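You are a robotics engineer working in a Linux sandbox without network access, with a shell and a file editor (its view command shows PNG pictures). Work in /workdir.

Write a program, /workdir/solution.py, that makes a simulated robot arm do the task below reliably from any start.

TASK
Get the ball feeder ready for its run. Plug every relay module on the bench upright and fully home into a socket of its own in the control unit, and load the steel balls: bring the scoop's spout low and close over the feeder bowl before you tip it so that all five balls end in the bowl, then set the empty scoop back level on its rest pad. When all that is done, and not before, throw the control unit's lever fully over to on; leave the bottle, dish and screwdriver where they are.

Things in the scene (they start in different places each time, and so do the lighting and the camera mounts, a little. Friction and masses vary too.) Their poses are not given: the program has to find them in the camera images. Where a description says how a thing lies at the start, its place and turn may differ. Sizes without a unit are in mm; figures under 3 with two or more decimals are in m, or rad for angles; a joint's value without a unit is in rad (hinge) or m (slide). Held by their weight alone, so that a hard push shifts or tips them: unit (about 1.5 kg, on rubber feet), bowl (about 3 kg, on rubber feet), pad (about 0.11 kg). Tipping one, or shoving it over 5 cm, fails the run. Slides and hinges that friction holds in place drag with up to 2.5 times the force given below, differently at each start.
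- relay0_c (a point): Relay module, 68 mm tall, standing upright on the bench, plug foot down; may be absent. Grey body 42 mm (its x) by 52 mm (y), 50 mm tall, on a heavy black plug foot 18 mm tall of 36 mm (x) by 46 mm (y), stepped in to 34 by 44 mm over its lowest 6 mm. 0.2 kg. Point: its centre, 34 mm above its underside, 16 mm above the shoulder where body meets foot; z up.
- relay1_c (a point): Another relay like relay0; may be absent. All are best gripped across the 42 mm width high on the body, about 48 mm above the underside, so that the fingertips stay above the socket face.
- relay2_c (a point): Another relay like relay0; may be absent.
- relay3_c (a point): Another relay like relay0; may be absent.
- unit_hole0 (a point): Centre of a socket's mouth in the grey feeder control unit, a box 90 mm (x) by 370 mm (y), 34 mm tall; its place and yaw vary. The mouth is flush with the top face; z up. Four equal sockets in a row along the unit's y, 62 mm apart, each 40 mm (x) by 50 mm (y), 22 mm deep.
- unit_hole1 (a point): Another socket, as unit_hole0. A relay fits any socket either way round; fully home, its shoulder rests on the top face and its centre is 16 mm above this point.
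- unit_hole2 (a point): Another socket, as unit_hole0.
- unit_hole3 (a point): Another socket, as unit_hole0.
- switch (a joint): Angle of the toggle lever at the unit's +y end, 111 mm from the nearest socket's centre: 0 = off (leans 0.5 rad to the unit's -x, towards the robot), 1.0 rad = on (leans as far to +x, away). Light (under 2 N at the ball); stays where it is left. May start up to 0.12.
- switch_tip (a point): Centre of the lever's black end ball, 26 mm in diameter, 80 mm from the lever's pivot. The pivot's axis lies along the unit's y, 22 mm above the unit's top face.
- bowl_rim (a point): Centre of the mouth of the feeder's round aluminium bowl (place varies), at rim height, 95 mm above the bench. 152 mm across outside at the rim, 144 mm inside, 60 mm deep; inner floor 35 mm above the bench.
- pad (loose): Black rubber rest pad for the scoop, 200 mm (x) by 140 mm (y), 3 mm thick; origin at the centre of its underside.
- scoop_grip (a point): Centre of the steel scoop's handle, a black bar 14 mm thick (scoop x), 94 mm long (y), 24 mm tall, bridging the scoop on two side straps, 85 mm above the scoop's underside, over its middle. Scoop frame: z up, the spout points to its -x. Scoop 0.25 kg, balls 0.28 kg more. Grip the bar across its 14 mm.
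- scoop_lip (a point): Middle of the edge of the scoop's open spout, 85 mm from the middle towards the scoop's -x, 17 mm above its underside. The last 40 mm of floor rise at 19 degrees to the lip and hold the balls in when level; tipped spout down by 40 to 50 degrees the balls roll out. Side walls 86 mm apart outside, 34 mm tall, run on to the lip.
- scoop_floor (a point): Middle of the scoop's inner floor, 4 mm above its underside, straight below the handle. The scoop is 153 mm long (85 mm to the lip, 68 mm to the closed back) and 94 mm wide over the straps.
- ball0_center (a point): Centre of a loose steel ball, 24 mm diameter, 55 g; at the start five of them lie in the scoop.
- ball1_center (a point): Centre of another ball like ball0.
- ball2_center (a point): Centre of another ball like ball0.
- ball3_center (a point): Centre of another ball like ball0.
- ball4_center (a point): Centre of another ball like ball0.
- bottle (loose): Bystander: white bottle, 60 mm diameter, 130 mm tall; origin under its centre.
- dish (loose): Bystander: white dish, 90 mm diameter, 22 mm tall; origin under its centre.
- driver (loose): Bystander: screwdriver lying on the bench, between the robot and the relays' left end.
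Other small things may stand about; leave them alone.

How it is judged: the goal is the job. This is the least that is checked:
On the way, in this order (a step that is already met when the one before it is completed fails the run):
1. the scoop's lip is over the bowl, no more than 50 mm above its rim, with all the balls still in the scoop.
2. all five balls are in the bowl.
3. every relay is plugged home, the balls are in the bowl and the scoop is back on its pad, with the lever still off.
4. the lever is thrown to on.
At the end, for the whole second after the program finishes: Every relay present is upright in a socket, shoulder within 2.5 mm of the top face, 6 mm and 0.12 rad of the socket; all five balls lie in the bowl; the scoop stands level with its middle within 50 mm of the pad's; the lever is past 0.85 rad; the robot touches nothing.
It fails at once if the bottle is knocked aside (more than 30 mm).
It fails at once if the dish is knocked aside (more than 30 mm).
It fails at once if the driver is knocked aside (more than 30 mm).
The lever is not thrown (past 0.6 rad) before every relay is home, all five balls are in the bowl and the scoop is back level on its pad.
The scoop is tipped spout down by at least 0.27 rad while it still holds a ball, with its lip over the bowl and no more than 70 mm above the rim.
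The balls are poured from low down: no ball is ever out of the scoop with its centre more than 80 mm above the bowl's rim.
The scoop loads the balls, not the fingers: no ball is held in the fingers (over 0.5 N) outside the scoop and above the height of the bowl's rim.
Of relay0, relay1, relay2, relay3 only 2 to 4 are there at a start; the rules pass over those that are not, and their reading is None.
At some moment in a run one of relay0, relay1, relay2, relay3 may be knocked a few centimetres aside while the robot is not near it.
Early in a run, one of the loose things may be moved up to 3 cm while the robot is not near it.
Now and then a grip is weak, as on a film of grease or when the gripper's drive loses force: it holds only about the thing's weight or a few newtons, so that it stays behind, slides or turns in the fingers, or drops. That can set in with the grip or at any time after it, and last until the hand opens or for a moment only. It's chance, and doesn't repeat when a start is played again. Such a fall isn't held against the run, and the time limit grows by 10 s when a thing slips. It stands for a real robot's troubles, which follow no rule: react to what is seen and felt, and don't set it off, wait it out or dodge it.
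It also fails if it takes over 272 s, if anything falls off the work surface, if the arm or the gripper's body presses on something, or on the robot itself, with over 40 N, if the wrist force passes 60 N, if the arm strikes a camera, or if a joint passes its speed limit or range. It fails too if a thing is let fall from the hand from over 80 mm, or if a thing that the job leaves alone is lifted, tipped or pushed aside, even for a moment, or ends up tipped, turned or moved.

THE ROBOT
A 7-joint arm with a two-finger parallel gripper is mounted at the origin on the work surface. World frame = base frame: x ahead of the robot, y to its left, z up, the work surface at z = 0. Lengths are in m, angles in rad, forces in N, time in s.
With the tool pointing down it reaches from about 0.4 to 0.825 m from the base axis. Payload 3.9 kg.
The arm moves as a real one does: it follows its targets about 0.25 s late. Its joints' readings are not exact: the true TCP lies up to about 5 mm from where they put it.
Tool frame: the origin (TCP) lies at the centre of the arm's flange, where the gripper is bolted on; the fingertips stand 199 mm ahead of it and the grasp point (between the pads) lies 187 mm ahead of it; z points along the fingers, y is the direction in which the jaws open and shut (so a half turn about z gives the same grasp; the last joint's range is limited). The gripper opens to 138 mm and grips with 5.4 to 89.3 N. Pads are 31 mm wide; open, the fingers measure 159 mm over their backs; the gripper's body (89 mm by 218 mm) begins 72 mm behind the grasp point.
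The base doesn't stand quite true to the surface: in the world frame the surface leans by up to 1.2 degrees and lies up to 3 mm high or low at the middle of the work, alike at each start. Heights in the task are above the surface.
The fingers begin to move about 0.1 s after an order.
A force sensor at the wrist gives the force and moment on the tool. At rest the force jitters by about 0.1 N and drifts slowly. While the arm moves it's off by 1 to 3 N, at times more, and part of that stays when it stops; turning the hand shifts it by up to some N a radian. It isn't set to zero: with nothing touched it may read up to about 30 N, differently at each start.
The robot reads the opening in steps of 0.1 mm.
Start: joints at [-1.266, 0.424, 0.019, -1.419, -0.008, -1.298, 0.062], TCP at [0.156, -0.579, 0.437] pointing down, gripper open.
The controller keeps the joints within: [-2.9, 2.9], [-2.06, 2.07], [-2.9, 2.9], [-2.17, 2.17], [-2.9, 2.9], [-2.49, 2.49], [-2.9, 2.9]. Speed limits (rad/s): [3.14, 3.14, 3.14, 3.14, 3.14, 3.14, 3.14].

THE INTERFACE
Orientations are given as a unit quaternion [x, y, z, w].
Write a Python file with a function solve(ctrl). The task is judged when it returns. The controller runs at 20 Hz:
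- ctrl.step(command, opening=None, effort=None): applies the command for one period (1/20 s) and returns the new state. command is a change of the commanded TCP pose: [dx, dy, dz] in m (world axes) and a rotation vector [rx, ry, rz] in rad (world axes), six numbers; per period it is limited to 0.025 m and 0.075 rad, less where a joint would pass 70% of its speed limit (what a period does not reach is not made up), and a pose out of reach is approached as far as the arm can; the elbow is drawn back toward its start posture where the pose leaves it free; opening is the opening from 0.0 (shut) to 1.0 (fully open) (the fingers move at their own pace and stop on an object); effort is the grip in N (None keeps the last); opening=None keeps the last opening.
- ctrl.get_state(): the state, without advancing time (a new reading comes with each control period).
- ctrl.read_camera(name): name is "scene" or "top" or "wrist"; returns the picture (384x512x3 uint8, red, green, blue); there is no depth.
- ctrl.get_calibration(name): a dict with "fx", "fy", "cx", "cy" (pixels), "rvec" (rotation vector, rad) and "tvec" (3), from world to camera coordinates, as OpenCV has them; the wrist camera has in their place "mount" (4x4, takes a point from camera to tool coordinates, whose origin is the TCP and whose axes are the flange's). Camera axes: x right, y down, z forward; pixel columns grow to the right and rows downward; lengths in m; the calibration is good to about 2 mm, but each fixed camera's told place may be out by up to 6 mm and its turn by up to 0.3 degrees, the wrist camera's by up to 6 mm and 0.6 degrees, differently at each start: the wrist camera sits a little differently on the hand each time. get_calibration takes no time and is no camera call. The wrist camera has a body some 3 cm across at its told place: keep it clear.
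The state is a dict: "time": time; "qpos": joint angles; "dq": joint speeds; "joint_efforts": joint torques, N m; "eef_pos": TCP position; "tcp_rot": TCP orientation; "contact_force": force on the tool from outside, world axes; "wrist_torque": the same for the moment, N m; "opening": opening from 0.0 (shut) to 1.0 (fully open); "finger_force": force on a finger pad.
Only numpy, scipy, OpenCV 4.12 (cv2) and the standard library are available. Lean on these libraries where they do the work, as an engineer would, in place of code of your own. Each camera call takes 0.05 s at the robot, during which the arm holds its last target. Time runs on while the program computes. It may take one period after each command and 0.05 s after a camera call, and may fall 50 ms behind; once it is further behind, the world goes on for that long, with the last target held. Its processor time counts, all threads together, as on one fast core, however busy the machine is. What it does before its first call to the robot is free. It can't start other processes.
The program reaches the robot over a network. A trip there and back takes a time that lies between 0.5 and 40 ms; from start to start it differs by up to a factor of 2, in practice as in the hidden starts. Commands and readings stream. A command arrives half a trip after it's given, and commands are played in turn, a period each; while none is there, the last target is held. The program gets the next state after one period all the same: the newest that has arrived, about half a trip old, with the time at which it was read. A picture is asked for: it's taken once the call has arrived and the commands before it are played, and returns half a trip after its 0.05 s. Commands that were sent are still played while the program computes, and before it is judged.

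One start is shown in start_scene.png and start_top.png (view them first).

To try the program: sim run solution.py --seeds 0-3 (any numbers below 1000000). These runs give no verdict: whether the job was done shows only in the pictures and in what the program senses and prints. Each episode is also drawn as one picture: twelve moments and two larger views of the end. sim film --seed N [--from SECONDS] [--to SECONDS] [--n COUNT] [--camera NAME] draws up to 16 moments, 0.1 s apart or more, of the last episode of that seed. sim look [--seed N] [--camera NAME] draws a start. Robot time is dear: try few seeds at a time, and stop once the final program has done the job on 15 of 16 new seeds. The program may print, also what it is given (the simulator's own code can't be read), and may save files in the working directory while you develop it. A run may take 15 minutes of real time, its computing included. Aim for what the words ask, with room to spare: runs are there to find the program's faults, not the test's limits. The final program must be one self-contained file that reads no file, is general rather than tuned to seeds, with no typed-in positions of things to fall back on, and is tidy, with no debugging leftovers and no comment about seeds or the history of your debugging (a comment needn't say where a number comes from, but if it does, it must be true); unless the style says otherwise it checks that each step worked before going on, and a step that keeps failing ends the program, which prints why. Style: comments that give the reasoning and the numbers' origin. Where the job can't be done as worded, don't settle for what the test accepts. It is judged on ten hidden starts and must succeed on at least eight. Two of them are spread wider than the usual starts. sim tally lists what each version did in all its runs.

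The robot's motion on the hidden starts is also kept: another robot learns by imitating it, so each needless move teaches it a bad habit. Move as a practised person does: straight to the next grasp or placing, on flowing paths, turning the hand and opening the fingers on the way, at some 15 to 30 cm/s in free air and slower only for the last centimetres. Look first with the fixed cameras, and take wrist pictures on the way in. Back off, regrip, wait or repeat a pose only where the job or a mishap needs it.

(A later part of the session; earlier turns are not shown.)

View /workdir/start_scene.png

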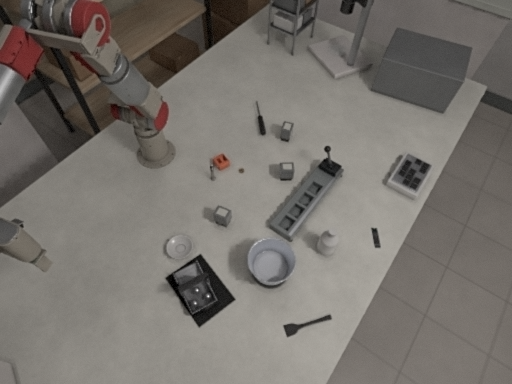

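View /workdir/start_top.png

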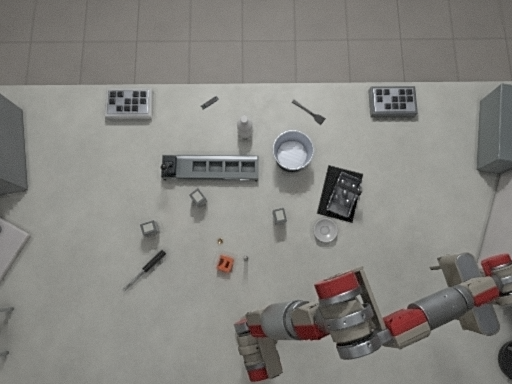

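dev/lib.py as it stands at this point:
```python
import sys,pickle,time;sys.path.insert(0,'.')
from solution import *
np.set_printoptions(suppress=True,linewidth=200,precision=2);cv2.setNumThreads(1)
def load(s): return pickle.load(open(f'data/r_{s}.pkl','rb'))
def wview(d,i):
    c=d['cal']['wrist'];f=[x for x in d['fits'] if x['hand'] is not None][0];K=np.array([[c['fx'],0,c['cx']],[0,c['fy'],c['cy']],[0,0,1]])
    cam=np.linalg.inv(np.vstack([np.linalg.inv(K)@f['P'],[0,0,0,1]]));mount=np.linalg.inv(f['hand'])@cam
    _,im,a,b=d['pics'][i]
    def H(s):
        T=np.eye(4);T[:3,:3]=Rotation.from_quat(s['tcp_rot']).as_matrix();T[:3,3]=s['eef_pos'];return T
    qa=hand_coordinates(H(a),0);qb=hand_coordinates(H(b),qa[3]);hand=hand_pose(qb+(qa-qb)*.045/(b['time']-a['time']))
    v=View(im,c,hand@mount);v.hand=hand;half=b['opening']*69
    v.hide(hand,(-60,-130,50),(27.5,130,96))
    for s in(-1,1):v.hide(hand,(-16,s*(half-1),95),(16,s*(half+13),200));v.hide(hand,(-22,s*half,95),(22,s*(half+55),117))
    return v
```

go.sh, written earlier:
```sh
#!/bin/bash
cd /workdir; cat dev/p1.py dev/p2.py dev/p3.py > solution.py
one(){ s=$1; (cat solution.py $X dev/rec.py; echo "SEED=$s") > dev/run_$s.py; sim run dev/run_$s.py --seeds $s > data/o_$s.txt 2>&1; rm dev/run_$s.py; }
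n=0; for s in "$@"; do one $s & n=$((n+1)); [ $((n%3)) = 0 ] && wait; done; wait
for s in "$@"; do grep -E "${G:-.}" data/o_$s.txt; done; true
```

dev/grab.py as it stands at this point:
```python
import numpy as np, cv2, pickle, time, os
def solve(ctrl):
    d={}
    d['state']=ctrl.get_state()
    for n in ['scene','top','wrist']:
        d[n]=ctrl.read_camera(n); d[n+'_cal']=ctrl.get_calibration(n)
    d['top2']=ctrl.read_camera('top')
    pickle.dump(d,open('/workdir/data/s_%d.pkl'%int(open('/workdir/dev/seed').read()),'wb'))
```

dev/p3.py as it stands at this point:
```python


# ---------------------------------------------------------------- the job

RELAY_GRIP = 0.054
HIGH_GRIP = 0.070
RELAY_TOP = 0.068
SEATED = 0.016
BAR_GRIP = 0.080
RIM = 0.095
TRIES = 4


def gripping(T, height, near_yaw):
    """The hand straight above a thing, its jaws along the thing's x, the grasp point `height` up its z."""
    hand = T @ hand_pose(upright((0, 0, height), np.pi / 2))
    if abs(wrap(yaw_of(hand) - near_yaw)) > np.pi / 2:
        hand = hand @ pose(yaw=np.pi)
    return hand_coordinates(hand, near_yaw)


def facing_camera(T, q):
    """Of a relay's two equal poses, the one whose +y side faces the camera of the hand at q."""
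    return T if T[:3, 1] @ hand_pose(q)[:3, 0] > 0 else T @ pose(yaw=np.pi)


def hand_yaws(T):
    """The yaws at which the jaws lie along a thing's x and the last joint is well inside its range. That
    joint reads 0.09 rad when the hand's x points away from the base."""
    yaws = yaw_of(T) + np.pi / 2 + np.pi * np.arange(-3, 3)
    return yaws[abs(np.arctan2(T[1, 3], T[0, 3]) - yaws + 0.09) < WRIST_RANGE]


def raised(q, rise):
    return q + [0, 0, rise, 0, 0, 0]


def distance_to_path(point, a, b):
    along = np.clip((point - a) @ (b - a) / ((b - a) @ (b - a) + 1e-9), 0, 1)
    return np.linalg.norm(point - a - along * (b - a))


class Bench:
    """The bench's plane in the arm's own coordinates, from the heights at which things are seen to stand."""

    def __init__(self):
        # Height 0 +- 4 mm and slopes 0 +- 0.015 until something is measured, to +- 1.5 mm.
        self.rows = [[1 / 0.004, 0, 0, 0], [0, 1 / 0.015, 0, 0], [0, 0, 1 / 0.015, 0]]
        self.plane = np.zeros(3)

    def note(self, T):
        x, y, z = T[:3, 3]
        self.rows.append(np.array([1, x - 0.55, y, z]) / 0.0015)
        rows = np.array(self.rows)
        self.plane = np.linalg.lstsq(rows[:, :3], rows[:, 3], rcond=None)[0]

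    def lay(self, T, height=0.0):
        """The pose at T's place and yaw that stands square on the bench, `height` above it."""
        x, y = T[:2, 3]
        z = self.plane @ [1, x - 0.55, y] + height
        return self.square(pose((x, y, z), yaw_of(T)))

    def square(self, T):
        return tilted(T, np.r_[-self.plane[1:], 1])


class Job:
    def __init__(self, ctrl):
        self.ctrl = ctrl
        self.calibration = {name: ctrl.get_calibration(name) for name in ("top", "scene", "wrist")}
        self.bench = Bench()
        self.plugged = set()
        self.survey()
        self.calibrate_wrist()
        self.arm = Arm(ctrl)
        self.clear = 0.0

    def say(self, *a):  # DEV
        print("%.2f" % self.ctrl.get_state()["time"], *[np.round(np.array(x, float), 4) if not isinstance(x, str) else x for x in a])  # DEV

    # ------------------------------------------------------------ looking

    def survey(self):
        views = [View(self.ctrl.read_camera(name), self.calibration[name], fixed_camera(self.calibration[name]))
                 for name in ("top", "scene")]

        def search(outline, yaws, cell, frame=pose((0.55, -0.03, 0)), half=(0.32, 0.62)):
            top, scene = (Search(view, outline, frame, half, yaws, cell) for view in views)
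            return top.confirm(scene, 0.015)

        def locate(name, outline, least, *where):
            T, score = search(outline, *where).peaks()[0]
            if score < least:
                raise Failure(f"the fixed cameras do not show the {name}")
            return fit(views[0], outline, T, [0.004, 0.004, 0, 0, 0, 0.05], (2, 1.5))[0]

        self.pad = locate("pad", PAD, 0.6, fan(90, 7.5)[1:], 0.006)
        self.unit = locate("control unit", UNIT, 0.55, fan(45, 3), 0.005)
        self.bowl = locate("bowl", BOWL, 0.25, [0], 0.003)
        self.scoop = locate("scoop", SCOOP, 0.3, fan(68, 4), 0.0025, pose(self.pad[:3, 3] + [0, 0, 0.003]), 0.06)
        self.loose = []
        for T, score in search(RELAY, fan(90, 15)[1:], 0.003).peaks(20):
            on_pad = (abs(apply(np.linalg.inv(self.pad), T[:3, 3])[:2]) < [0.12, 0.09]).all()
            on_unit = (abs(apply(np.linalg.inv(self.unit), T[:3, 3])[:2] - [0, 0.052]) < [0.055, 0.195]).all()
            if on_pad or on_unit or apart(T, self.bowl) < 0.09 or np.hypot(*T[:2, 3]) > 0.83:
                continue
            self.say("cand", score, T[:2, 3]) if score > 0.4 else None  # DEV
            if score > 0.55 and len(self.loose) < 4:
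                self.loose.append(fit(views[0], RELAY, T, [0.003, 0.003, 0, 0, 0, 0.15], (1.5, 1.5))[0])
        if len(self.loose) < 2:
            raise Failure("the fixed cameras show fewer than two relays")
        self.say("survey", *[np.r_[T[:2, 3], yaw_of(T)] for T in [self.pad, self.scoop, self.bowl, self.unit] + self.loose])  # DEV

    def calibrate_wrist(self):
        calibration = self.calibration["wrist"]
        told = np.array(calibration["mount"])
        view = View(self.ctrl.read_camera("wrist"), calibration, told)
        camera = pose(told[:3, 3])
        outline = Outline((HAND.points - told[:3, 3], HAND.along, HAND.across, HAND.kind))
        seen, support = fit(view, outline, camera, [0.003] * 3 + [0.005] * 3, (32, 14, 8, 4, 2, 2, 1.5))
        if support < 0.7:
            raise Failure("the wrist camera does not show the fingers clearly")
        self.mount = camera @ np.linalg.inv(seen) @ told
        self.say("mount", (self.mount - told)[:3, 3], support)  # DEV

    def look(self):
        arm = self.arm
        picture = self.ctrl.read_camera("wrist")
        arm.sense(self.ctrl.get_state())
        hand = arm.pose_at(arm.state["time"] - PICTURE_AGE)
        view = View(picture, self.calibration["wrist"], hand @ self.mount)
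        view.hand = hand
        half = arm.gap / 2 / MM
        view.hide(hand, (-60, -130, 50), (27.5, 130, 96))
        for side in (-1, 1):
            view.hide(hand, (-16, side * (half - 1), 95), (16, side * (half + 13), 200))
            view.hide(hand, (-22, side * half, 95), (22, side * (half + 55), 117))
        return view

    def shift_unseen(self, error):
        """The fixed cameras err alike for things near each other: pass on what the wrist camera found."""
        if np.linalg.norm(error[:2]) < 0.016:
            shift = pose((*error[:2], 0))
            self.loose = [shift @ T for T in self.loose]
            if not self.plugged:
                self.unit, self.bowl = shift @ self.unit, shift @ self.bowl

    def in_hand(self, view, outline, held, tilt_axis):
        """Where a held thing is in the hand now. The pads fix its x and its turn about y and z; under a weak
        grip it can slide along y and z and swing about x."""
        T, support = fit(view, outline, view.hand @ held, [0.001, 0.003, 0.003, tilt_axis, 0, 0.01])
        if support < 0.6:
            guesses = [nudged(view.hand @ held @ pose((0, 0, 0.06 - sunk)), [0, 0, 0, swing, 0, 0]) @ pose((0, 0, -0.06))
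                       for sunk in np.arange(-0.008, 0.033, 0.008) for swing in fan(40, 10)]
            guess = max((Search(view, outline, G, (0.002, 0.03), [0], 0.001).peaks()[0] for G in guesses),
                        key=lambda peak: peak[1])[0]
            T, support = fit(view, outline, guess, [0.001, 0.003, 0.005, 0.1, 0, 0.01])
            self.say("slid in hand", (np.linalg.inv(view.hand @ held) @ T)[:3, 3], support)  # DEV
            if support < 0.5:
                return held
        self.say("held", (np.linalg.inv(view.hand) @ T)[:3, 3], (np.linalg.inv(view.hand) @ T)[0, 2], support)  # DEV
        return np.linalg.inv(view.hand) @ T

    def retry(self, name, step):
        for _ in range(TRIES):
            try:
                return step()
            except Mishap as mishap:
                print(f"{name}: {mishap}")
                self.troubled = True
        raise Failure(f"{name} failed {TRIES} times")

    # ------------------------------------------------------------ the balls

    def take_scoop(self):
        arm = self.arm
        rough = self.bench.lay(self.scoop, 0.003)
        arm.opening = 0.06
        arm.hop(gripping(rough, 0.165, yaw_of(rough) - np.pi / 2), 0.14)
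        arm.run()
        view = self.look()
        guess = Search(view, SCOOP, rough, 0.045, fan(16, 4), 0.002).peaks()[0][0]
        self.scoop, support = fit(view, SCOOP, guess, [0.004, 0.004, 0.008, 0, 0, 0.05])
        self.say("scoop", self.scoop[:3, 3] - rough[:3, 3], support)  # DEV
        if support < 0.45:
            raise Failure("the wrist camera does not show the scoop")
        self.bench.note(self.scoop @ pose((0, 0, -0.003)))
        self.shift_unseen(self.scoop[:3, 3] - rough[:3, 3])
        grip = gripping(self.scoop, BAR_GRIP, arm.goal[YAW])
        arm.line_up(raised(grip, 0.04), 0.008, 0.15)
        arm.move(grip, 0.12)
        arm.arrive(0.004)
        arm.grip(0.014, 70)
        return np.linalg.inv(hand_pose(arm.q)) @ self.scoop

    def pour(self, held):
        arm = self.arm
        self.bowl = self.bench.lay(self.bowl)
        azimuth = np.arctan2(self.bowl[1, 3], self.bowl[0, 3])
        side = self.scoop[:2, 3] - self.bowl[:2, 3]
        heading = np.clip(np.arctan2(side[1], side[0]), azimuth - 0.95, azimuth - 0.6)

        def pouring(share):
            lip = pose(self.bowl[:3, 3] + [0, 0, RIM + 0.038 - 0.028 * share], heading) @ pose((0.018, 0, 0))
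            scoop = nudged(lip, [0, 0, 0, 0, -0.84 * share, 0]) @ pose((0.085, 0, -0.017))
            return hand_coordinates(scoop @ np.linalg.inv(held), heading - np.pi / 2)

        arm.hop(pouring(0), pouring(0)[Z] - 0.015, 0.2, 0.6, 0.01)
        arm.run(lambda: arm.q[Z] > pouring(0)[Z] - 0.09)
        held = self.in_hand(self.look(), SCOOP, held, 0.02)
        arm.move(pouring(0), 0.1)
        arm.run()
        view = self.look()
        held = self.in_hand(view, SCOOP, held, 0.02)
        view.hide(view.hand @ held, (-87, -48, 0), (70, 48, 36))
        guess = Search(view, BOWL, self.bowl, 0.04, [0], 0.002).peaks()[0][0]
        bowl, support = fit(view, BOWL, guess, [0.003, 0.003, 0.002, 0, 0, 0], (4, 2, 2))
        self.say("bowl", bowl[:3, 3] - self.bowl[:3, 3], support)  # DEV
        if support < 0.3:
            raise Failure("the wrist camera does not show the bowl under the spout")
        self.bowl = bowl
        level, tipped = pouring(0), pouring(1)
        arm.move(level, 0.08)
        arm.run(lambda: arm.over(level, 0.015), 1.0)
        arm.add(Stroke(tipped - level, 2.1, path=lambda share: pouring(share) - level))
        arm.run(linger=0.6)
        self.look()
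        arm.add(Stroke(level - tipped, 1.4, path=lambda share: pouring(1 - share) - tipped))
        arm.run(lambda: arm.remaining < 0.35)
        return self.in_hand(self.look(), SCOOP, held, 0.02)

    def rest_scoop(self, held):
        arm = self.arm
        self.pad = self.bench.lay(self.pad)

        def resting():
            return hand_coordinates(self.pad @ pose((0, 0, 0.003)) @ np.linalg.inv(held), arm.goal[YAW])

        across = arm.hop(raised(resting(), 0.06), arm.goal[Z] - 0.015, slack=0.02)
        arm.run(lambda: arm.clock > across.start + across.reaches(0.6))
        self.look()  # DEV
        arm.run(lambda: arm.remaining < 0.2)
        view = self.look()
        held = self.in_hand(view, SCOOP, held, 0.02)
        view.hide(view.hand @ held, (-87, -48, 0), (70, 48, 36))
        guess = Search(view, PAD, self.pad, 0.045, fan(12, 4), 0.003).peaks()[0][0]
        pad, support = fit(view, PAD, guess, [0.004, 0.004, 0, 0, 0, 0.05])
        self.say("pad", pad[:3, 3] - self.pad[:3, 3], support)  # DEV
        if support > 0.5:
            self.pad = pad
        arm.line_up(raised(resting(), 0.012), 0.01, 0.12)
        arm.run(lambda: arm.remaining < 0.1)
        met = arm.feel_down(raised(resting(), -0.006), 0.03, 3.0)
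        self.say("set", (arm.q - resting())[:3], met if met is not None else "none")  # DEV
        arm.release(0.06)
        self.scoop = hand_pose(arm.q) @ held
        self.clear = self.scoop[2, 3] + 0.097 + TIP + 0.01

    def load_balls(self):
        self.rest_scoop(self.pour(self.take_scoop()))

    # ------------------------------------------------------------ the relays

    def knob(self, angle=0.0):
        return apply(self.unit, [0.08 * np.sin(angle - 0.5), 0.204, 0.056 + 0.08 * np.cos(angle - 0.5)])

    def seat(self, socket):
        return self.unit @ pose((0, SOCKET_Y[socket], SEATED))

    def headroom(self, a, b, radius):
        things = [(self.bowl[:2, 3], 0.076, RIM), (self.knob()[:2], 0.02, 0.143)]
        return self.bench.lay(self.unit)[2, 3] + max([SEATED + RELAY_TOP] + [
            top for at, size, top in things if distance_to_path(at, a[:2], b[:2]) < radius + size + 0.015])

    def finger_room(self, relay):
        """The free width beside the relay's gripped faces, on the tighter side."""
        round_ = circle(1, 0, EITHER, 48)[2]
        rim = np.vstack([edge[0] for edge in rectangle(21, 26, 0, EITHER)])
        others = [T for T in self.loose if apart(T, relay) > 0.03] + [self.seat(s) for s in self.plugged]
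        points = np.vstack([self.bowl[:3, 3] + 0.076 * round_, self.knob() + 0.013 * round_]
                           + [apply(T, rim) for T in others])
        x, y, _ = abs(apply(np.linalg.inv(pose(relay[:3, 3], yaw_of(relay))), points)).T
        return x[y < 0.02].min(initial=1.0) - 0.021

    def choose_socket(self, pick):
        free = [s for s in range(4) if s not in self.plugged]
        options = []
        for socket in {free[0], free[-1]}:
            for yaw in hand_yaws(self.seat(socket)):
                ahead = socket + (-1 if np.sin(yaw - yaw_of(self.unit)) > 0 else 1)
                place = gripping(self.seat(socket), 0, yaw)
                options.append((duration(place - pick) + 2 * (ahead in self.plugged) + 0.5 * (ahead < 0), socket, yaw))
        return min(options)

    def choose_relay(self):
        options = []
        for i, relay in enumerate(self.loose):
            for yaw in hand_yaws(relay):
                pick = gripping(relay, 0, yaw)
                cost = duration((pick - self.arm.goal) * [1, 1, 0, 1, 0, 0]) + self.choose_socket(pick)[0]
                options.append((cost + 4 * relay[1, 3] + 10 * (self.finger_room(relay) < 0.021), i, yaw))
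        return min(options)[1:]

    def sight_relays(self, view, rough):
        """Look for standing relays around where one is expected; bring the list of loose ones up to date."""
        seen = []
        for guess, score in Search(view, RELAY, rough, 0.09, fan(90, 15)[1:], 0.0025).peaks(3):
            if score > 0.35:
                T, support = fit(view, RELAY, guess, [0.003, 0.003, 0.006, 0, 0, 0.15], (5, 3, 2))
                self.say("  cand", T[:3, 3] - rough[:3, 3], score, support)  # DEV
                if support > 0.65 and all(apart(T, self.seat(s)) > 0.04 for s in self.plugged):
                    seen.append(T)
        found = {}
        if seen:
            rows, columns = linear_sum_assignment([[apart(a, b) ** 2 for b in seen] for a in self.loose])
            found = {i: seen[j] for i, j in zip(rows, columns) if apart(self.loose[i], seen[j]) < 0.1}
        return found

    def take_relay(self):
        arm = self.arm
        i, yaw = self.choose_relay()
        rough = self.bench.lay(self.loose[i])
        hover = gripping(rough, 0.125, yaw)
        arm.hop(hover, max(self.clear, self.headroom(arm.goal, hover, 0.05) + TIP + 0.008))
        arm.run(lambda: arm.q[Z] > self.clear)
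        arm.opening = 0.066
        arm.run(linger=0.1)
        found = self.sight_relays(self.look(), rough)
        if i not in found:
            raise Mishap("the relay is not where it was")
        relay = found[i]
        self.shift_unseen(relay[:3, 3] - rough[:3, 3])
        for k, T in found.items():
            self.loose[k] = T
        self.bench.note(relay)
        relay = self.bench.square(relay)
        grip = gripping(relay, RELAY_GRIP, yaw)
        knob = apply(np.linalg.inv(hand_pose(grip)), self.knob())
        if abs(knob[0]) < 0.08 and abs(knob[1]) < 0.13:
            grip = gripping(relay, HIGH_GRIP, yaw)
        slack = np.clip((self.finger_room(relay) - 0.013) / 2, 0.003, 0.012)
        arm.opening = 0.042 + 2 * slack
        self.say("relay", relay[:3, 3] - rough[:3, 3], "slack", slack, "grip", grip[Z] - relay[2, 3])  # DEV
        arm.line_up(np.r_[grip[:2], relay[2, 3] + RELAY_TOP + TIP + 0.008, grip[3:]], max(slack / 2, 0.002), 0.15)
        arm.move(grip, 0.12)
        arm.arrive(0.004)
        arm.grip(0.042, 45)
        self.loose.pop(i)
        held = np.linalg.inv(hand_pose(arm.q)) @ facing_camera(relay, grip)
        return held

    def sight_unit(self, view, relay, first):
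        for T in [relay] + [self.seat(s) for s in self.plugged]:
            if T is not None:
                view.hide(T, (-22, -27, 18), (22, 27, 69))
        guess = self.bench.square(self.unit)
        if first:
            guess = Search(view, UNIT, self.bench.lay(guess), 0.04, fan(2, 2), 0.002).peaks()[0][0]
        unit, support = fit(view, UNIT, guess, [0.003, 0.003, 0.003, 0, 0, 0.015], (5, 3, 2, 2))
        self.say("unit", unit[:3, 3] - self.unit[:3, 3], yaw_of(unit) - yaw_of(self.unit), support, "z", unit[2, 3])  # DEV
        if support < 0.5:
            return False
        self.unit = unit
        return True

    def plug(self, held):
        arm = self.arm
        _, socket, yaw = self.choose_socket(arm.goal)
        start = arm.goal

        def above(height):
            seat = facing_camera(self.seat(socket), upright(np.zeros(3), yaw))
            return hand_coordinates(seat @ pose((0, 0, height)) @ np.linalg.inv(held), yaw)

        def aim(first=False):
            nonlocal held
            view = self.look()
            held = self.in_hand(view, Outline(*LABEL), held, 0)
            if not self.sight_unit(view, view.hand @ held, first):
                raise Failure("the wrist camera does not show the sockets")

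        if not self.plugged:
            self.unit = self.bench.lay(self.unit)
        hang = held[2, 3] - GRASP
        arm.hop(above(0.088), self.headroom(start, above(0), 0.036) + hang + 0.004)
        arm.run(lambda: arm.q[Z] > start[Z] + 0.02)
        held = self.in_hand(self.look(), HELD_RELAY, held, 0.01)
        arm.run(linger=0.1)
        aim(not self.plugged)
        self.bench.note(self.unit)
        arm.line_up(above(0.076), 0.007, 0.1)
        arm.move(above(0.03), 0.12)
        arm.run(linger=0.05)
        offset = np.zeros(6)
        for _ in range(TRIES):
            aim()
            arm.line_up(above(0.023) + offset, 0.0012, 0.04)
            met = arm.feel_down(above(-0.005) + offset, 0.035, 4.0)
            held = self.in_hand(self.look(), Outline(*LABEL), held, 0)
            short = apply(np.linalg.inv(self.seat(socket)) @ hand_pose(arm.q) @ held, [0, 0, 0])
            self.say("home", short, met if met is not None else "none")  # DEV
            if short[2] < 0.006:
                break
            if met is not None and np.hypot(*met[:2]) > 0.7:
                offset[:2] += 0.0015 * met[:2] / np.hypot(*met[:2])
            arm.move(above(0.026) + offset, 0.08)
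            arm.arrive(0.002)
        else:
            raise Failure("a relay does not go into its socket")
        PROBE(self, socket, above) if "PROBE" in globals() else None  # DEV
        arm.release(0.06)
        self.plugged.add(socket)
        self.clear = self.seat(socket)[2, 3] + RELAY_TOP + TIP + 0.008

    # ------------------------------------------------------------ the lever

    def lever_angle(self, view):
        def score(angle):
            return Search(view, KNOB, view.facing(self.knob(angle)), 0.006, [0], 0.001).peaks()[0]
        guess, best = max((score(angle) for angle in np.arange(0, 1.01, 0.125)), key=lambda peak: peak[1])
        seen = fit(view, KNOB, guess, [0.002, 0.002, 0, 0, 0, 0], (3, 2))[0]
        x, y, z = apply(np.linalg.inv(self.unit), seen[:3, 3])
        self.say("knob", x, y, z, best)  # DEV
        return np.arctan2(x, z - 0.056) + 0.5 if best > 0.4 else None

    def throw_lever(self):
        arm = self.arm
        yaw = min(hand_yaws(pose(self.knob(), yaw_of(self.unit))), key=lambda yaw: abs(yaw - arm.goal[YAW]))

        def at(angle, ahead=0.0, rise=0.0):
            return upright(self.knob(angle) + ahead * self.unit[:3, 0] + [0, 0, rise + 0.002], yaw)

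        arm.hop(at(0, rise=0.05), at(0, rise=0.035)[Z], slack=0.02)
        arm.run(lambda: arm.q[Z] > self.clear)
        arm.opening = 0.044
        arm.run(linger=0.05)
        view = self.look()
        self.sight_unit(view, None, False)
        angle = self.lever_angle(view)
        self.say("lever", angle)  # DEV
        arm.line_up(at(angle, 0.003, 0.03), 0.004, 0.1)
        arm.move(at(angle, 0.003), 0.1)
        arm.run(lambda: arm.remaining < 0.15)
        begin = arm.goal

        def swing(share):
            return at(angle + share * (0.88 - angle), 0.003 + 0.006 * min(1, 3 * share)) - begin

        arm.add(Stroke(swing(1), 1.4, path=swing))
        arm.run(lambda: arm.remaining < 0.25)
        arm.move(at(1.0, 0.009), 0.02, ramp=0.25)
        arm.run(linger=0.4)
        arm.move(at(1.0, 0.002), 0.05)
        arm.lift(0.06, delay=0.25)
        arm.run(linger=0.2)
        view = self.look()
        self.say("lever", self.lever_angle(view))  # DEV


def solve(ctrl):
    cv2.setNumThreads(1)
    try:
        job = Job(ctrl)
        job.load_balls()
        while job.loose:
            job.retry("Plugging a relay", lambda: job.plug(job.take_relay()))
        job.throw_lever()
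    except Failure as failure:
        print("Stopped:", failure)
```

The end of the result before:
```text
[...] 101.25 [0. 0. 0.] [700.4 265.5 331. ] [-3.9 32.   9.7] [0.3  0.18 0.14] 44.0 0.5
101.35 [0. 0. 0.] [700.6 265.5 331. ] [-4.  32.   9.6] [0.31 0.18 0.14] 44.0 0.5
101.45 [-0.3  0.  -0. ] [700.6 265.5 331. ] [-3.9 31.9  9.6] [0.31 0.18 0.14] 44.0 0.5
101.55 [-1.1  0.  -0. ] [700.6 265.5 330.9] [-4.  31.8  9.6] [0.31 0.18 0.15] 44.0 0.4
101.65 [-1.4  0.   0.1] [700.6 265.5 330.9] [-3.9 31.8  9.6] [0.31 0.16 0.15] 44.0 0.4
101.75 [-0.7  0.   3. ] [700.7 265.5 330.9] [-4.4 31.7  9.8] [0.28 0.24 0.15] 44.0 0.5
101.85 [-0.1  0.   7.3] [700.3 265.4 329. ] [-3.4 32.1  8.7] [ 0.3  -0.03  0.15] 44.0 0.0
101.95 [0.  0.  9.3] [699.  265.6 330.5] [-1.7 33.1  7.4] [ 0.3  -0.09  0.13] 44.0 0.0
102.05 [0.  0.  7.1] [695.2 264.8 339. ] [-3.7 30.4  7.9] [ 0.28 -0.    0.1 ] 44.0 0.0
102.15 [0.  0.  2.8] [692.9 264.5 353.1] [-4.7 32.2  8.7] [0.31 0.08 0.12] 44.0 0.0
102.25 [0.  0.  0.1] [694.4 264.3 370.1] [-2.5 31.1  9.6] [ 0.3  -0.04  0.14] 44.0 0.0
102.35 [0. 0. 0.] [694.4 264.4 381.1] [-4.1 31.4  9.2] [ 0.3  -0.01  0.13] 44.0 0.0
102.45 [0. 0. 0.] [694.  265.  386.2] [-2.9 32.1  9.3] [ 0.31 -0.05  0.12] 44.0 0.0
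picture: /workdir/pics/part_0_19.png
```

```bash
cd /workdir; python3 - <<'E'
import pickle,numpy as np
np.set_printoptions(suppress=True,linewidth=220)
for sd in (13,19):
  d=pickle.load(open(f'data/r_{sd}.pkl','rb'))
  L=d['log'];c=np.cumsum([l[0][:3] for l in L],0)+[.15595,-.57946,.43753]
  for i,l in list(enumerate(L))[::8]:
    s=l[3]
    if 7<s['time']<15: print('%.2f'%s['time'],(c[i]*1e3).round(1),((s['eef_pos']-c[i])*1e3).round(1),s['qpos'].round(2),s['contact_force'].round(1))
E
python3 - <<'E'
import sys;sys.path.insert(0,'/workdir/dev')
import os;os.chdir('/workdir')
from lib import *
R=[]
for s in range(24):
    d=pickle.load(open(f'data/s_{s}.pkl','rb'))
    class C:
        def read_camera(s,n):return d[n]
        def get_calibration(s,n):return d[n+'_cal']
        def get_state(s):return d['state']
    Job.say=lambda *a:None
    j=Job(C());r=np.vstack([T[:2,3] for T in j.loose])
    R.append([*j.scoop[:2,3],yaw_of(j.scoop),yaw_of(j.pad),*j.bowl[:2,3],np.hypot(*j.bowl[:2,3]),*j.unit[:2,3],yaw_of(j.unit),len(r),np.hypot(*r.T).min()])
R=np.array(R);print(R[:,10]);print(R.min(0),R.max(0),sep='\n')
E
```

```text
7.15 [ 456.9 -262.9  383.9] [  7.  -44.4   5.1] [-0.43  0.4  -0.13 -1.6   0.04 -1.15  1.94] [-2.7 34.   2.9]
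7.63 [ 455.8 -247.   383.9] [ 3.9 -3.4  5.4] [-0.3   0.35 -0.17 -1.67  0.06 -1.13  2.33] [-2.1 32.2  4. ]
8.03 [ 446.5 -227.9  389.2] [  7.  -18.2  -3.5] [-0.3   0.34 -0.17 -1.7   0.05 -1.11  2.38] [-1.  31.7  3.8]
8.43 [ 431.9 -177.   390.8] [  8.4 -32.4  -0.4] [-0.19  0.27 -0.19 -1.8  -0.08 -1.01  2.54] [-1.5 33.2  3.4]
8.83 [ 417.  -125.1  381.6] [  9.2 -32.3   7. ] [ 0.07  0.21 -0.3  -1.93 -0.31 -0.89  2.82] [-1.9 32.5  1.4]
9.23 [402.5 -74.8 361.5] [ 10.9 -38.2   8.8] [ 0.7   0.39 -0.92 -1.98 -0.24 -0.73  2.88] [-2.  32.3  5. ]
9.63 [391.9 -38.  338.7] [  8.5 -24.7  10.6] [ 1.02  0.68 -1.22 -2.06 -0.08 -0.58  2.88] [-2.2 33.2  5.4]
10.03 [391.5 -36.5 337.6] [ 2.3 -4.3  0.4] [ 1.1   0.82 -1.29 -2.09 -0.   -0.52  2.89] [-2.2 33.1  5.3]
10.51 [391.5 -36.6 337.6] [ 1.3 -4.2 -0.4] [ 1.1   0.83 -1.3  -2.1   0.   -0.52  2.89] [-2.2 33.   5.1]
10.91 [404.8 -82.9 365.6] [-13.6  30.8 -23.1] [ 1.08  0.79 -1.3  -2.09  0.01 -0.54  2.86] [-2.6 33.2  5.5]
11.31 [ 430.4 -171.9  390.4] [-18.   50.9 -20.4] [ 0.77  0.53 -1.1  -1.94  0.02 -0.72  2.64] [-1.5 33.7  6.2]
11.79 [ 451.2 -247.6  386.9] [-16.   26.8  -1.3] [ 0.17  0.43 -0.73 -1.72  0.2  -1.04  2.29] [-2.6 33.   6.5]
12.19 [ 463.4 -325.7  386.3] [-11.7  48.7  -1.4] [-0.11  0.47 -0.54 -1.6   0.24 -1.17  2.  ] [-1.1 33.8  6.5]
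12.68 [ 475.9 -413.   383.7] [-12.6  40.1   0.9] [-0.41  0.52 -0.33 -1.45  0.15 -1.21  1.44] [-2.7 32.   6.3]
13.15 [ 480.8 -449.7  331.2] [-8.9  0.7 20.4] [-0.6   0.62 -0.17 -1.35  0.07 -1.19  0.99] [-2.4 31.   4.7]
13.55 [ 479.3 -450.9  298.3] [ 6.2 -1.1 26.7] [-0.62  0.65 -0.12 -1.36  0.05 -1.14  0.93] [-2.2 31.6  6.8]
13.95 [ 479.3 -450.9  283.8] [ 1.9 -3.9  6.4] [-0.64  0.68 -0.1  -1.4   0.04 -1.07  0.92] [-2.6 31.8  5.3]
14.35 [ 479.3 -450.9  272.2] [ 1.2 -4.4  7.4] [-0.66  0.68 -0.08 -1.42  0.03 -1.05  0.93] [-2.2 32.   5.7]
14.75 [ 479.3 -450.9  271.5] [ 0.9 -4.6 -0.4] [-0.66  0.69 -0.07 -1.43  0.02 -1.04  0.94] [-3.5 31.9 15.5]
7.12 [ 616.1 -272.1  382. ] [-11.4 -12.6   4.8] [-0.36  0.6  -0.05 -1.27  0.03 -1.27  1.4 ] [ -6.1 -13.8  10.7]
7.52 [ 631.2 -250.7  382. ] [-10.6 -11.4   5.2] [-0.28  0.62 -0.13 -1.24  0.08 -1.28  1.91] [ -5.4 -14.9  10.5]
7.92 [ 635.7 -244.2  382. ] [-3.  -0.4  5.2] [-0.23  0.64 -0.17 -1.21  0.12 -1.29  2.3 ] [ -6.  -14.5   9.1]
8.39 [ 625.7 -220.1  383.6] [ 10.  -21.5  -0.6] [-0.22  0.64 -0.16 -1.22  0.09 -1.27  2.39] [ -5.2 -14.5  10.4]
8.79 [ 606.2 -170.9  384.1] [ 14.2 -32.1  -3.5] [-0.12  0.58 -0.2  -1.36 -0.02 -1.13  2.49] [ -5.5 -14.6   8.9]
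9.19 [ 586.7 -121.4  373.9] [ 15.3 -28.7   3.7] [ 0.08  0.52 -0.3  -1.52 -0.19 -0.94  2.68] [ -6.  -14.7   9.6]
9.59 [567.8 -73.6 352.9] [ 14.1 -29.5  14. ] [ 0.38  0.56 -0.58 -1.64 -0.29 -0.77  2.85] [ -5.7 -14.3  11.9]
9.99 [555.8 -43.2 333. ] [  9.6 -12.3   6.9] [ 0.71  0.77 -0.95 -1.72 -0.15 -0.61  2.88] [ -5.2 -14.4  10.7]
10.39 [555.6 -42.8 332.6] [1.3 0.6 0. ] [ 0.8   0.87 -1.06 -1.75 -0.09 -0.55  2.88] [ -5.8 -15.2  11.8]
10.87 [555.9 -43.5 333.2] [-0.3  0.8 -0.9] [ 0.8   0.88 -1.07 -1.75 -0.08 -0.55  2.89] [ -5.2 -14.1  11.9]
11.27 [577.2 -97.5 364.8] [-18.7  39.  -26.5] [ 0.75  0.83 -1.02 -1.73 -0.07 -0.59  2.83] [ -4.9 -13.5  13.6]
11.67 [ 611. -183.  385.] [-23.9  52.4 -19.2] [ 0.39  0.66 -0.74 -1.55  0.02 -0.83  2.58] [ -5.2 -14.3  12.1]
12.14 [ 631.5 -243.3  380.1] [-14.9  18.9   2.1] [-0.04  0.65 -0.43 -1.29  0.18 -1.18  2.34] [ -5.3 -14.8  12.5]
12.54 [ 618.5 -266.4  379.9] [ 3.6  7.9 -5.8] [-0.2   0.67 -0.27 -1.23  0.17 -1.28  2.1 ] [ -4.5 -15.5  10.8]
13.02 [ 603.9 -290.4  379.9] [ 7.   7.  -4.2] [-0.33  0.63 -0.1  -1.26  0.06 -1.26  1.55] [ -5.9 -16.   11.6]
13.42 [ 590.5 -312.3  340.6] [ 8.4  9.2 28.5] [-0.42  0.61 -0.   -1.29  0.   -1.24  1.14] [ -6.8 -14.   14.1]
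13.90 [ 586.8 -319.4  311.8] [ 1.   0.9 20.9] [-0.48  0.62  0.06 -1.37 -0.04 -1.15  0.82] [ -5.7 -14.3  11.9]
14.30 [ 586.4 -320.1  280.2] [ 0.3  0.3 16.3] [-0.49  0.65  0.07 -1.41 -0.05 -1.08  0.77] [ -5.1 -14.   11.3]
14.70 [ 586.4 -320.1  271.4] [ 0.1 -0.2  7.1] [-0.49  0.67  0.06 -1.43 -0.05 -1.05  0.77] [ -5.8 -14.4  12.1]
[3. 2. 3. 4. 3. 4. 2. 3. 2. 2. 2. 2. 4. 4. 3. 4. 2. 3. 4. 2. 2. 3. 4. 3.]
[ 0.39 -0.46 -0.55 -0.57  0.4  -0.23  0.44  0.47 -0.   -0.1   2.    0.42]
[ 0.59 -0.26  0.56  0.36  0.64 -0.06  0.68  0.69  0.18  0.13  4.    0.53]
```

```bash
cd /workdir; cat > dev/ik.py <<'E'
from lib import *
sg=np.array((1,1,1,-1,1,-1,1));L=np.array([[0,.0328,.2339],[0,.0328,.251],[0,-.0285,.2509],[0,-.0285,.2031],[0,-.0207,.2031],[0,-.0207,.0721],[0,0,.0721]])
Q0=np.array([-1.266,0.424,0.019,-1.419,-0.008,-1.298,0.062]);LIM=np.array([2.9,2.06,2.9,2.17,2.9,2.49,2.9])
def fk(q):
    R=np.eye(3);p=np.zeros(3);A=[];O=[]
    for i in range(7):
        ax=sg[i]*np.array([0,0,1.] if i%2==0 else [0,1.,0]);A.append(R@ax);O.append(p);R=R@cv2.Rodrigues(ax*q[i])[0];p=p+R@L[i]
    A=np.array(A);return p,R*[-1,-1,1],np.vstack([np.cross(A,p-np.array(O)).T,A.T])
def track(q,path):
    out=[];err=0
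    for c in path:
        T=hand_pose(c)
        for it in range(2):
            p,R,J=fk(q);e=np.r_[T[:3,3]-p,cv2.Rodrigues(T[:3,:3]@R.T)[0].ravel()];Ji=J.T@np.linalg.inv(J@J.T+1e-4*np.eye(6))
            pull=(Q0-q)*[0,1,1,1,1,1,0]*.03*(it==0)
            q=q+Ji@e+(np.eye(7)-Ji@J)@pull
        err=max(err,np.linalg.norm(e[:3]));out.append(q)
    return np.array(out),err
def sim(b,off,flip,sc=(.5,-.37,0)):
    az=np.arctan2(b[1],b[0]);h=az+off;held=np.linalg.inv(hand_pose(upright((0,0,.08),flip*np.pi/2)))
    def pouring(s):
        lip=pose((*b,.133-.028*s),h)@pose((.018,0,0));return hand_coordinates(nudged(lip,[0,0,0,0,-.84*s,0])@pose((.085,0,-.017))@np.linalg.inv(held),h+flip*np.pi/2)
    g=upright((sc[0],sc[1],.15),sc[2]+flip*np.pi/2)
    q=track(Q0,list(np.linspace(START,g,50))+[g]*40)[0][-1]
    Q,e=track(q,list(np.linspace(g,pouring(0),40))+[pouring(s) for s in np.linspace(0,1,40)]+[pouring(1)]*15)
    return Q,e
if __name__=='__main__':
  for b in [(.40,-.12),(.42,-.15),(.55,-.15),(.64,-.23),(.7,-.2)]:
    for flip,offs in((-1,(-.95,-.6,-.3,0,.6,1.2,1.6)),(1,(-2.2,-1.9,-1.57,-1.2,-.9,-.5))):
        for off in offs:
            Q,e=sim(b,off,flip);print(b,flip,off,'max',abs(Q).max(0),'q7 %.2f'%Q[-1,6],'travel %.1f err %.1f'%(abs(np.diff(Q,axis=0)).sum(),e*1e3),'BAD' if (abs(Q).max(0)>LIM-.12).any() or abs(Q[:,3]).min()<.45 else '')
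E
python3 dev/ik.py
```

```text
(0.4, -0.12) -1 -0.95 max [0.6  0.54 0.23 2.34 1.08 1.1  3.89] q7 3.88 travel 7.3 err 0.1 BAD
(0.4, -0.12) -1 -0.6 max [0.6  0.54 0.2  2.51 1.41 1.1  3.82] q7 3.82 travel 7.8 err 0.2 BAD
(0.4, -0.12) -1 -0.3 max [0.6  0.54 0.18 2.6  1.88 1.1  3.83] q7 3.83 travel 8.6 err 0.4 BAD
(0.4, -0.12) -1 0 max [0.9  0.54 0.68 2.69 0.65 1.1  2.31] q7 1.98 travel 8.6 err 0.7 BAD
(0.4, -0.12) -1 0.6 max [0.6  0.54 0.23 2.3  1.22 1.1  1.18] q7 -0.39 travel 6.2 err 0.3 BAD
(0.4, -0.12) -1 1.2 max [0.75 0.54 0.18 2.06 0.93 1.21 1.  ] q7 -0.65 travel 5.6 err 0.1 BAD
(0.4, -0.12) -1 1.6 max [0.75 0.54 0.23 1.98 0.74 1.42 1.  ] q7 -0.77 travel 5.8 err 0.1 
(0.4, -0.12) 1 -2.2 max [0.72 0.53 0.26 2.04 0.39 1.63 2.06] q7 1.08 travel 7.7 err 0.1 
(0.4, -0.12) 1 -1.9 max [0.72 0.52 0.24 1.98 0.53 1.49 2.06] q7 0.97 travel 7.2 err 0.1 
(0.4, -0.12) 1 -1.57 max [0.72 0.52 0.21 2.02 0.7  1.32 2.06] q7 0.87 travel 6.9 err 0.1 
(0.4, -0.12) 1 -1.2 max [0.72 0.52 0.21 2.22 0.91 1.12 2.06] q7 0.80 travel 7.1 err 0.1 BAD
(0.4, -0.12) 1 -0.9 max [0.72 0.52 0.21 2.38 1.13 1.1  2.06] q7 0.74 travel 7.4 err 0.1 BAD
(0.4, -0.12) 1 -0.5 max [0.72 0.52 0.21 2.56 1.53 1.1  2.06] q7 0.66 travel 8.0 err 0.2 BAD
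(0.42, -0.15) -1 -0.95 max [0.6  0.54 0.31 2.27 1.08 1.1  3.84] q7 3.84 travel 7.1 err 0.1 BAD
(0.42, -0.15) -1 -0.6 max [0.6  0.54 0.3  2.44 1.43 1.12 3.81] q7 3.81 travel 7.8 err 0.2 BAD
(0.42, -0.15) -1 -0.3 max [0.6  0.54 0.3  2.52 1.94 1.12 3.87] q7 3.87 travel 8.4 err 0.4 BAD
(0.42, -0.15) -1 0 max [1.24 0.54 0.95 2.67 0.99 1.13 2.63] q7 2.05 travel 10.7 err 2.2 BAD
(0.42, -0.15) -1 0.6 max [0.63 0.54 0.14 2.26 1.24 1.11 1.17] q7 -0.38 travel 5.9 err 0.3 BAD
(0.42, -0.15) -1 1.2 max [0.81 0.54 0.17 2.01 0.93 1.19 1.  ] q7 -0.61 travel 5.3 err 0.1 
(0.42, -0.15) -1 1.6 max [0.81 0.54 0.22 1.92 0.74 1.41 1.  ] q7 -0.72 travel 5.5 err 0.1 
(0.42, -0.15) 1 -2.2 max [0.72 0.58 0.3  1.98 0.39 1.64 2.06] q7 1.04 travel 7.5 err 0.1 
(0.42, -0.15) 1 -1.9 max [0.72 0.52 0.27 1.91 0.52 1.49 2.06] q7 0.92 travel 7.0 err 0.1 
(0.42, -0.15) 1 -1.57 max [0.72 0.52 0.22 1.95 0.68 1.3  2.06] q7 0.82 travel 6.6 err 0.0 
(0.42, -0.15) 1 -1.2 max [0.72 0.52 0.21 2.14 0.9  1.1  2.06] q7 0.75 travel 6.8 err 0.1 BAD
(0.42, -0.15) 1 -0.9 max [0.72 0.52 0.21 2.31 1.14 1.1  2.06] q7 0.70 travel 7.3 err 0.1 BAD
(0.42, -0.15) 1 -0.5 max [0.72 0.52 0.21 2.48 1.57 1.12 2.06] q7 0.66 travel 7.9 err 0.2 BAD
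(0.55, -0.15) -1 -0.95 max [0.62 0.55 0.62 1.96 0.89 1.23 3.56] q7 3.56 travel 7.2 err 0.1 BAD
(0.55, -0.15) -1 -0.6 max [0.83 0.61 1.01 2.1  0.91 1.25 3.35] q7 3.26 travel 8.7 err 1.0 BAD
(0.55, -0.15) -1 -0.3 max [0.78 0.6  1.03 2.16 0.56 1.26 2.64] q7 2.46 travel 8.5 err 1.2 BAD
(0.55, -0.15) -1 0 max [0.6  0.6  0.37 2.21 0.08 1.27 1.73] q7 1.65 travel 5.4 err 0.2 BAD
(0.55, -0.15) -1 0.6 max [0.76 0.55 0.24 2.05 1.18 1.25 1.16] q7 -0.23 travel 6.3 err 0.3 BAD
(0.55, -0.15) -1 1.2 max [0.82 0.54 0.26 1.77 0.86 1.19 1.  ] q7 -0.40 travel 4.8 err 0.1 
(0.55, -0.15) -1 1.6 max [0.79 0.55 0.3  1.64 0.66 1.39 1.  ] q7 -0.51 travel 4.5 err 0.1 
(0.55, -0.15) 1 -2.2 max [0.72 0.81 0.3  1.68 0.4  1.77 2.06] q7 0.89 travel 7.1 err 0.1 
(0.55, -0.15) 1 -1.9 max [0.72 0.73 0.26 1.61 0.5  1.55 2.06] q7 0.74 travel 6.3 err 0.0 
(0.55, -0.15) 1 -1.57 max [0.72 0.64 0.33 1.61 0.62 1.3  2.06] q7 0.61 travel 5.8 err 0.0 
(0.55, -0.15) 1 -1.2 max [0.72 0.54 0.43 1.83 0.79 1.2  2.06] q7 0.51 travel 6.5 err 0.1 
(0.55, -0.15) 1 -0.9 max [0.72 0.54 0.56 2.   0.97 1.23 2.06] q7 0.45 travel 7.5 err 0.1 
(0.55, -0.15) 1 -0.5 max [0.85 0.62 1.07 2.13 0.96 1.25 2.06] q7 -0.02 travel 9.6 err 2.1 BAD
(0.64, -0.23) -1 -0.95 max [0.6  0.77 0.62 1.67 0.7  1.4  3.33] q7 3.33 travel 7.6 err 0.2 BAD
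(0.64, -0.23) -1 -0.6 max [0.6  0.81 0.83 1.82 0.57 1.44 2.97] q7 2.94 travel 8.4 err 0.7 BAD
(0.64, -0.23) -1 -0.3 max [0.6  0.83 0.75 1.9  0.33 1.47 2.4 ] q7 2.31 travel 8.1 err 0.7 
(0.64, -0.23) -1 0 max [0.6  0.84 0.16 1.97 0.07 1.48 1.64] q7 1.59 travel 6.1 err 0.2 
(0.64, -0.23) -1 0.6 max [0.92 0.79 0.48 1.84 0.94 1.44 1.15] q7 0.05 travel 7.4 err 0.2 
(0.64, -0.23) -1 1.2 max [0.91 0.68 0.41 1.5  0.72 1.35 1.  ] q7 -0.20 travel 5.2 err 0.1 
(0.64, -0.23) -1 1.6 max [0.86 0.73 0.43 1.5  0.55 1.44 1.  ] q7 -0.32 travel 4.3 err 0.1 
(0.64, -0.23) 1 -2.2 max [0.72 1.05 0.28 1.54 0.44 1.97 2.06] q7 0.76 travel 7.2 err 0.1 
(0.64, -0.23) 1 -1.9 max [0.72 0.94 0.26 1.54 0.5  1.69 2.06] q7 0.60 travel 6.4 err 0.1 
(0.64, -0.23) 1 -1.57 max [0.72 0.83 0.34 1.54 0.58 1.37 2.06] q7 0.46 travel 6.0 err 0.0 
(0.64, -0.23) 1 -1.2 max [0.72 0.72 0.46 1.54 0.68 1.36 2.06] q7 0.32 travel 6.9 err 0.1 
(0.64, -0.23) 1 -0.9 max [0.72 0.76 0.6  1.7  0.74 1.4  2.06] q7 0.19 travel 7.9 err 0.2 
(0.64, -0.23) 1 -0.5 max [0.72 0.81 0.84 1.86 0.55 1.45 2.06] q7 -0.35 travel 8.8 err 0.9 
(0.7, -0.2) -1 -0.95 max [0.6  0.88 0.57 1.54 0.66 1.51 3.26] q7 3.26 travel 8.0 err 0.1 BAD
(0.7, -0.2) -1 -0.6 max [0.6  0.94 0.74 1.7  0.54 1.57 2.92] q7 2.90 travel 9.0 err 0.6 BAD
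(0.7, -0.2) -1 -0.3 max [0.6  0.98 0.66 1.79 0.3  1.61 2.37] q7 2.30 travel 8.8 err 0.6 
(0.7, -0.2) -1 0 max [0.6  0.99 0.15 1.85 0.13 1.63 1.65] q7 1.60 travel 7.3 err 0.5 
(0.7, -0.2) -1 0.6 max [0.84 0.92 0.52 1.73 0.79 1.57 1.15] q7 0.20 travel 8.1 err 0.3 
(0.7, -0.2) -1 1.2 max [0.83 0.79 0.46 1.5  0.64 1.45 1.  ] q7 -0.11 travel 5.8 err 0.2 
(0.7, -0.2) -1 1.6 max [0.77 0.83 0.49 1.5  0.49 1.48 1.  ] q7 -0.23 travel 4.6 err 0.1 
(0.7, -0.2) 1 -2.2 max [0.72 1.22 0.23 1.54 0.51 2.15 2.06] q7 0.64 travel 7.9 err 0.4 BAD
(0.7, -0.2) 1 -1.9 max [0.72 1.05 0.23 1.54 0.52 1.79 2.06] q7 0.53 travel 6.7 err 0.1 
(0.7, -0.2) 1 -1.57 max [0.72 0.91 0.32 1.54 0.58 1.44 2.06] q7 0.40 travel 6.2 err 0.1 
(0.7, -0.2) 1 -1.2 max [0.72 0.82 0.43 1.54 0.65 1.45 2.06] q7 0.25 travel 7.2 err 0.1 
(0.7, -0.2) 1 -0.9 max [0.72 0.88 0.55 1.57 0.69 1.51 2.06] q7 0.11 travel 8.3 err 0.2 
(0.7, -0.2) 1 -0.5 max [0.72 0.95 0.74 1.74 0.52 1.59 2.06] q7 -0.38 travel 9.3 err 0.7
```

```bash
cd /workdir; cat > dev/sub.py <<'E'
def sub(f,a,b):
    f='/workdir/dev/'+f;s=open(f).read();assert s.count(a)==1,(f,s.count(a),a);open(f,'w').write(s.replace(a,b))
def between(f,a,b,new):
    f='/workdir/dev/'+f;s=open(f).read();i=s.index(a);j=s.index(b,i);open(f,'w').write(s[:i]+new+s[j:])
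E
cd dev; python3 - <<'E'
from sub import *
p='p3.py'
sub(p,'''        arm.hop(gripping(rough, 0.165, yaw_of(rough) - np.pi / 2), 0.14)''','''        yaw = min(hand_yaws(rough), key=lambda yaw: abs(yaw - yaw_of(rough) - np.pi / 2))
        arm.hop(gripping(rough, 0.165, yaw), 0.14)''')
between(p,'        side = self.scoop','        def pouring','''        side = np.sign(held[0, 1] * -1)
        side = np.sign(wrap(arm.goal[YAW] - yaw_of(self.scoop)))
        heading = azimuth - np.pi / 2 if side > 0 else azimuth + 1.8

''')
sub(p,"        side = np.sign(held[0, 1] * -1)\n","")
sub(p,'heading - np.pi / 2)\n\n        arm.hop','heading + side * np.pi / 2)\n\n        arm.hop')
sub(p,'''        self.say("held", (np''','''        if abs(view.project(apply(T, outline.points)) - view.project(apply(view.hand @ held, outline.points))).max() < steady:
            return held
        self.say("held", (np''')
sub(p,'def in_hand(self, view, outline, held, tilt_axis):','def in_hand(self, view, outline, held, tilt_axis, steady=3.0):')
sub(p,'HELD_RELAY, held, 0.01)','HELD_RELAY, held, 0.01, 0)')
sub(p,'above(-0.005)','above(-0.008)');sub(p,'short[2] < 0.006','short[2] < 0.004')
sub(p,'''        arm.opening = 0.066
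        arm.run(linger=0.1)''','''        arm.opening = 0.066
        if not self.plugged:  # DEV
            arm.run(lambda: (arm.q[Y] + 0.1 > self.bowl[1, 3]))  # DEV
            self.look()  # DEV
        arm.run(linger=0.1)''')
sub(p,'''        self.loose.pop(i)
''','''        self.last = self.loose.pop(i)  # DEV
''')
sub(p,'''                self.troubled = True
''','''                self.arm.release(0.066); self.loose.append(self.last); self.arm.lift(0.03)  # DEV
''')
E
cd ..; time G="seed|peaks|home|set|lever|Plug|Stop|rror|slid|bowl|unit" dev/go.sh 13 12 6 20 14 5
```

```text
seed 13: ran (31.57 s, 1.38 s of it while the program computed)
  peaks (forces smoothed over 0.04 s; joint_speed as a share of its limit): {'wrist_N': 16.07, 'joint_speed': 0.5}
    8.54 bowl [-0.0052  0.0047 -0.0004] 0.4803
    15.91 set [-0.0003  0.0002  0.0039] [-1.3039  0.7257  4.5325]
    22.73 unit [-0.0004 -0.0003  0.0067] 0.006 0.8182 z 0.0086
    23.92 unit [ 0.001  -0.0006  0.0002] 0.0044 0.9036 z 0.0088
    25.99 home [ 0.0001  0.0002 -0.0026] [-1.6103  0.7101  7.6441]
    Plugging a relay: the hand ran into something
    Plugging a relay: the relay is not where it was
    Plugging a relay: the relay is not where it was
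    Plugging a relay: the relay is not where it was
    Stopped: Plugging a relay failed 4 times
seed 13 drawn, picture: /workdir/pics/film_36_13.png
seed 12: ran (8.36 s, 1.52 s of it while the program computed)
  peaks (forces smoothed over 0.04 s; joint_speed as a share of its limit): {'wrist_N': 5.04, 'joint_speed': 0.28}
    6.98 slid in hand [ 0.0002  0.0022 -0.0297] 0.6179
seed 12 drawn, picture: /workdir/pics/film_35_12.png
seed 6: ran (30.48 s, 1.64 s of it while the program computed)
  peaks (forces smoothed over 0.04 s; joint_speed as a share of its limit): {'wrist_N': 24.76, 'joint_speed': 0.45}
    9.26 bowl [-0.0036  0.0022  0.003 ] 0.7554
    15.53 slid in hand [-0.0008  0.001  -0.002 ] 0.551
    17.18 set [-0.0003  0.0001 -0.0024] [0.2266 1.2641 4.5396]
    22.66 unit [-0.0002 -0.0008  0.0045] -0.0029 0.819 z 0.0087
    23.77 unit [0.0004 0.0005 0.0005] 0.0015 0.8974 z 0.0092
    25.20 home [-0.0001  0.0004 -0.0017] [-0.0257  0.9898  9.8806]
    Plugging a relay: the hand ran into something
    Plugging a relay: the relay is not where it was
    Plugging a relay: the relay is not where it was
    Plugging a relay: the relay is not where it was
    Stopped: Plugging a relay failed 4 times
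seed 6 drawn, picture: /workdir/pics/film_37_6.png
seed 20: ran (32.78 s, 1.15 s of it while the program computed)
  peaks (forces smoothed over 0.04 s; joint_speed as a share of its limit): {'wrist_N': 16.9, 'joint_speed': 0.4}
    9.32 bowl [-0.006   0.0115 -0.0027] 0.5984
    17.00 set [-0.0005 -0.      0.0031] [-0.4046 -0.6279  6.5973]
    23.97 unit [-0.0065  0.0043  0.0106] 0.0059 0.8955 z 0.0124
    25.13 unit [ 0.0011  0.0001 -0.0014] 0.0019 0.9031 z 0.011
    27.10 home [-0.      0.0002 -0.0029] [-2.0892  0.7241  7.977 ]
    Plugging a relay: the hand ran into something
    Plugging a relay: the relay is not where it was
    Plugging a relay: the relay is not where it was
    Plugging a relay: the relay is not where it was
    Stopped: Plugging a relay failed 4 times
seed 20 drawn, picture: /workdir/pics/film_38_20.png
seed 14: ran (35.96 s, 1.46 s of it while the program computed)
  peaks (forces smoothed over 0.04 s; joint_speed as a share of its limit): {'wrist_N': 38.36, 'joint_speed': 0.55}
    8.18 bowl [-0.0002  0.0022 -0.0016] 0.5887
    14.09 slid in hand [-0.0003  0.0057 -0.0008] 0.4538
    15.54 set [-0.0004  0.0002  0.0023] [-0.8481 -0.3155  5.0581]
    21.97 unit [-0.001  -0.0003  0.005 ] 0.0029 0.9608 z 0.007
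    23.09 unit [ 0.0003 -0.0003 -0.0004] -0.0015 0.8775 z 0.0066
    24.51 home [0.0013 0.0004 0.0108] [-0.5745  0.0279  7.9156]
    25.43 unit [-0.0001 -0.0002  0.0001] -0.0005 0.8543 z 0.0067
    26.34 home [0.0028 0.0007 0.0172] [ 0.1682  0.9832 10.3565]
    Plugging a relay: the hand ran into something
    31.12 unit [0.0006 0.002  0.0005] 0.0035 0.9283 z 0.007
    Plugging a relay: the hand ran into something
    Plugging a relay: the relay is not where it was
    Plugging a relay: the relay is not where it was
    Stopped: Plugging a relay failed 4 times
seed 14 drawn, picture: /workdir/pics/film_39_14.png
seed 5: ran (42.9 s, 1.22 s of it while the program computed)
  peaks (forces smoothed over 0.04 s; joint_speed as a share of its limit): {'wrist_N': 15.96, 'joint_speed': 0.45}
    9.37 bowl [-0.002   0.0035  0.0002] 0.7642
    16.98 set [-0.0004 -0.      0.0004] [-0.6965  1.1729  7.0365]
    23.35 unit [-0.0015  0.0001  0.0062] 0.0037 0.8785 z 0.011
    24.57 unit [ 0.0009  0.0004 -0.0003] -0.0007 0.8703 z 0.0107
    26.25 home [-0.0004  0.0002 -0.0022] [-0.424   0.7285  5.8651]
    Plugging a relay: it slipped out of the fingers
    35.76 unit [-0.0001 -0.0003 -0.0013] 0.0016 0.806 z 0.0094
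    37.03 unit [-0.0002  0.0004  0.0018] -0.0016 0.8505 z 0.0112
    38.46 home [-0.      0.0003 -0.0023] [-0.1006  0.6547  5.3292]
    Plugging a relay: the hand ran into something
    Plugging a relay: the relay is not where it was
    Plugging a relay: the relay is not where it was
    Stopped: Plugging a relay failed 4 times
seed 5 drawn, picture: /workdir/pics/film_40_5.png

real	1m53.653s
user	0m0.229s
sys	0m0.055s
```

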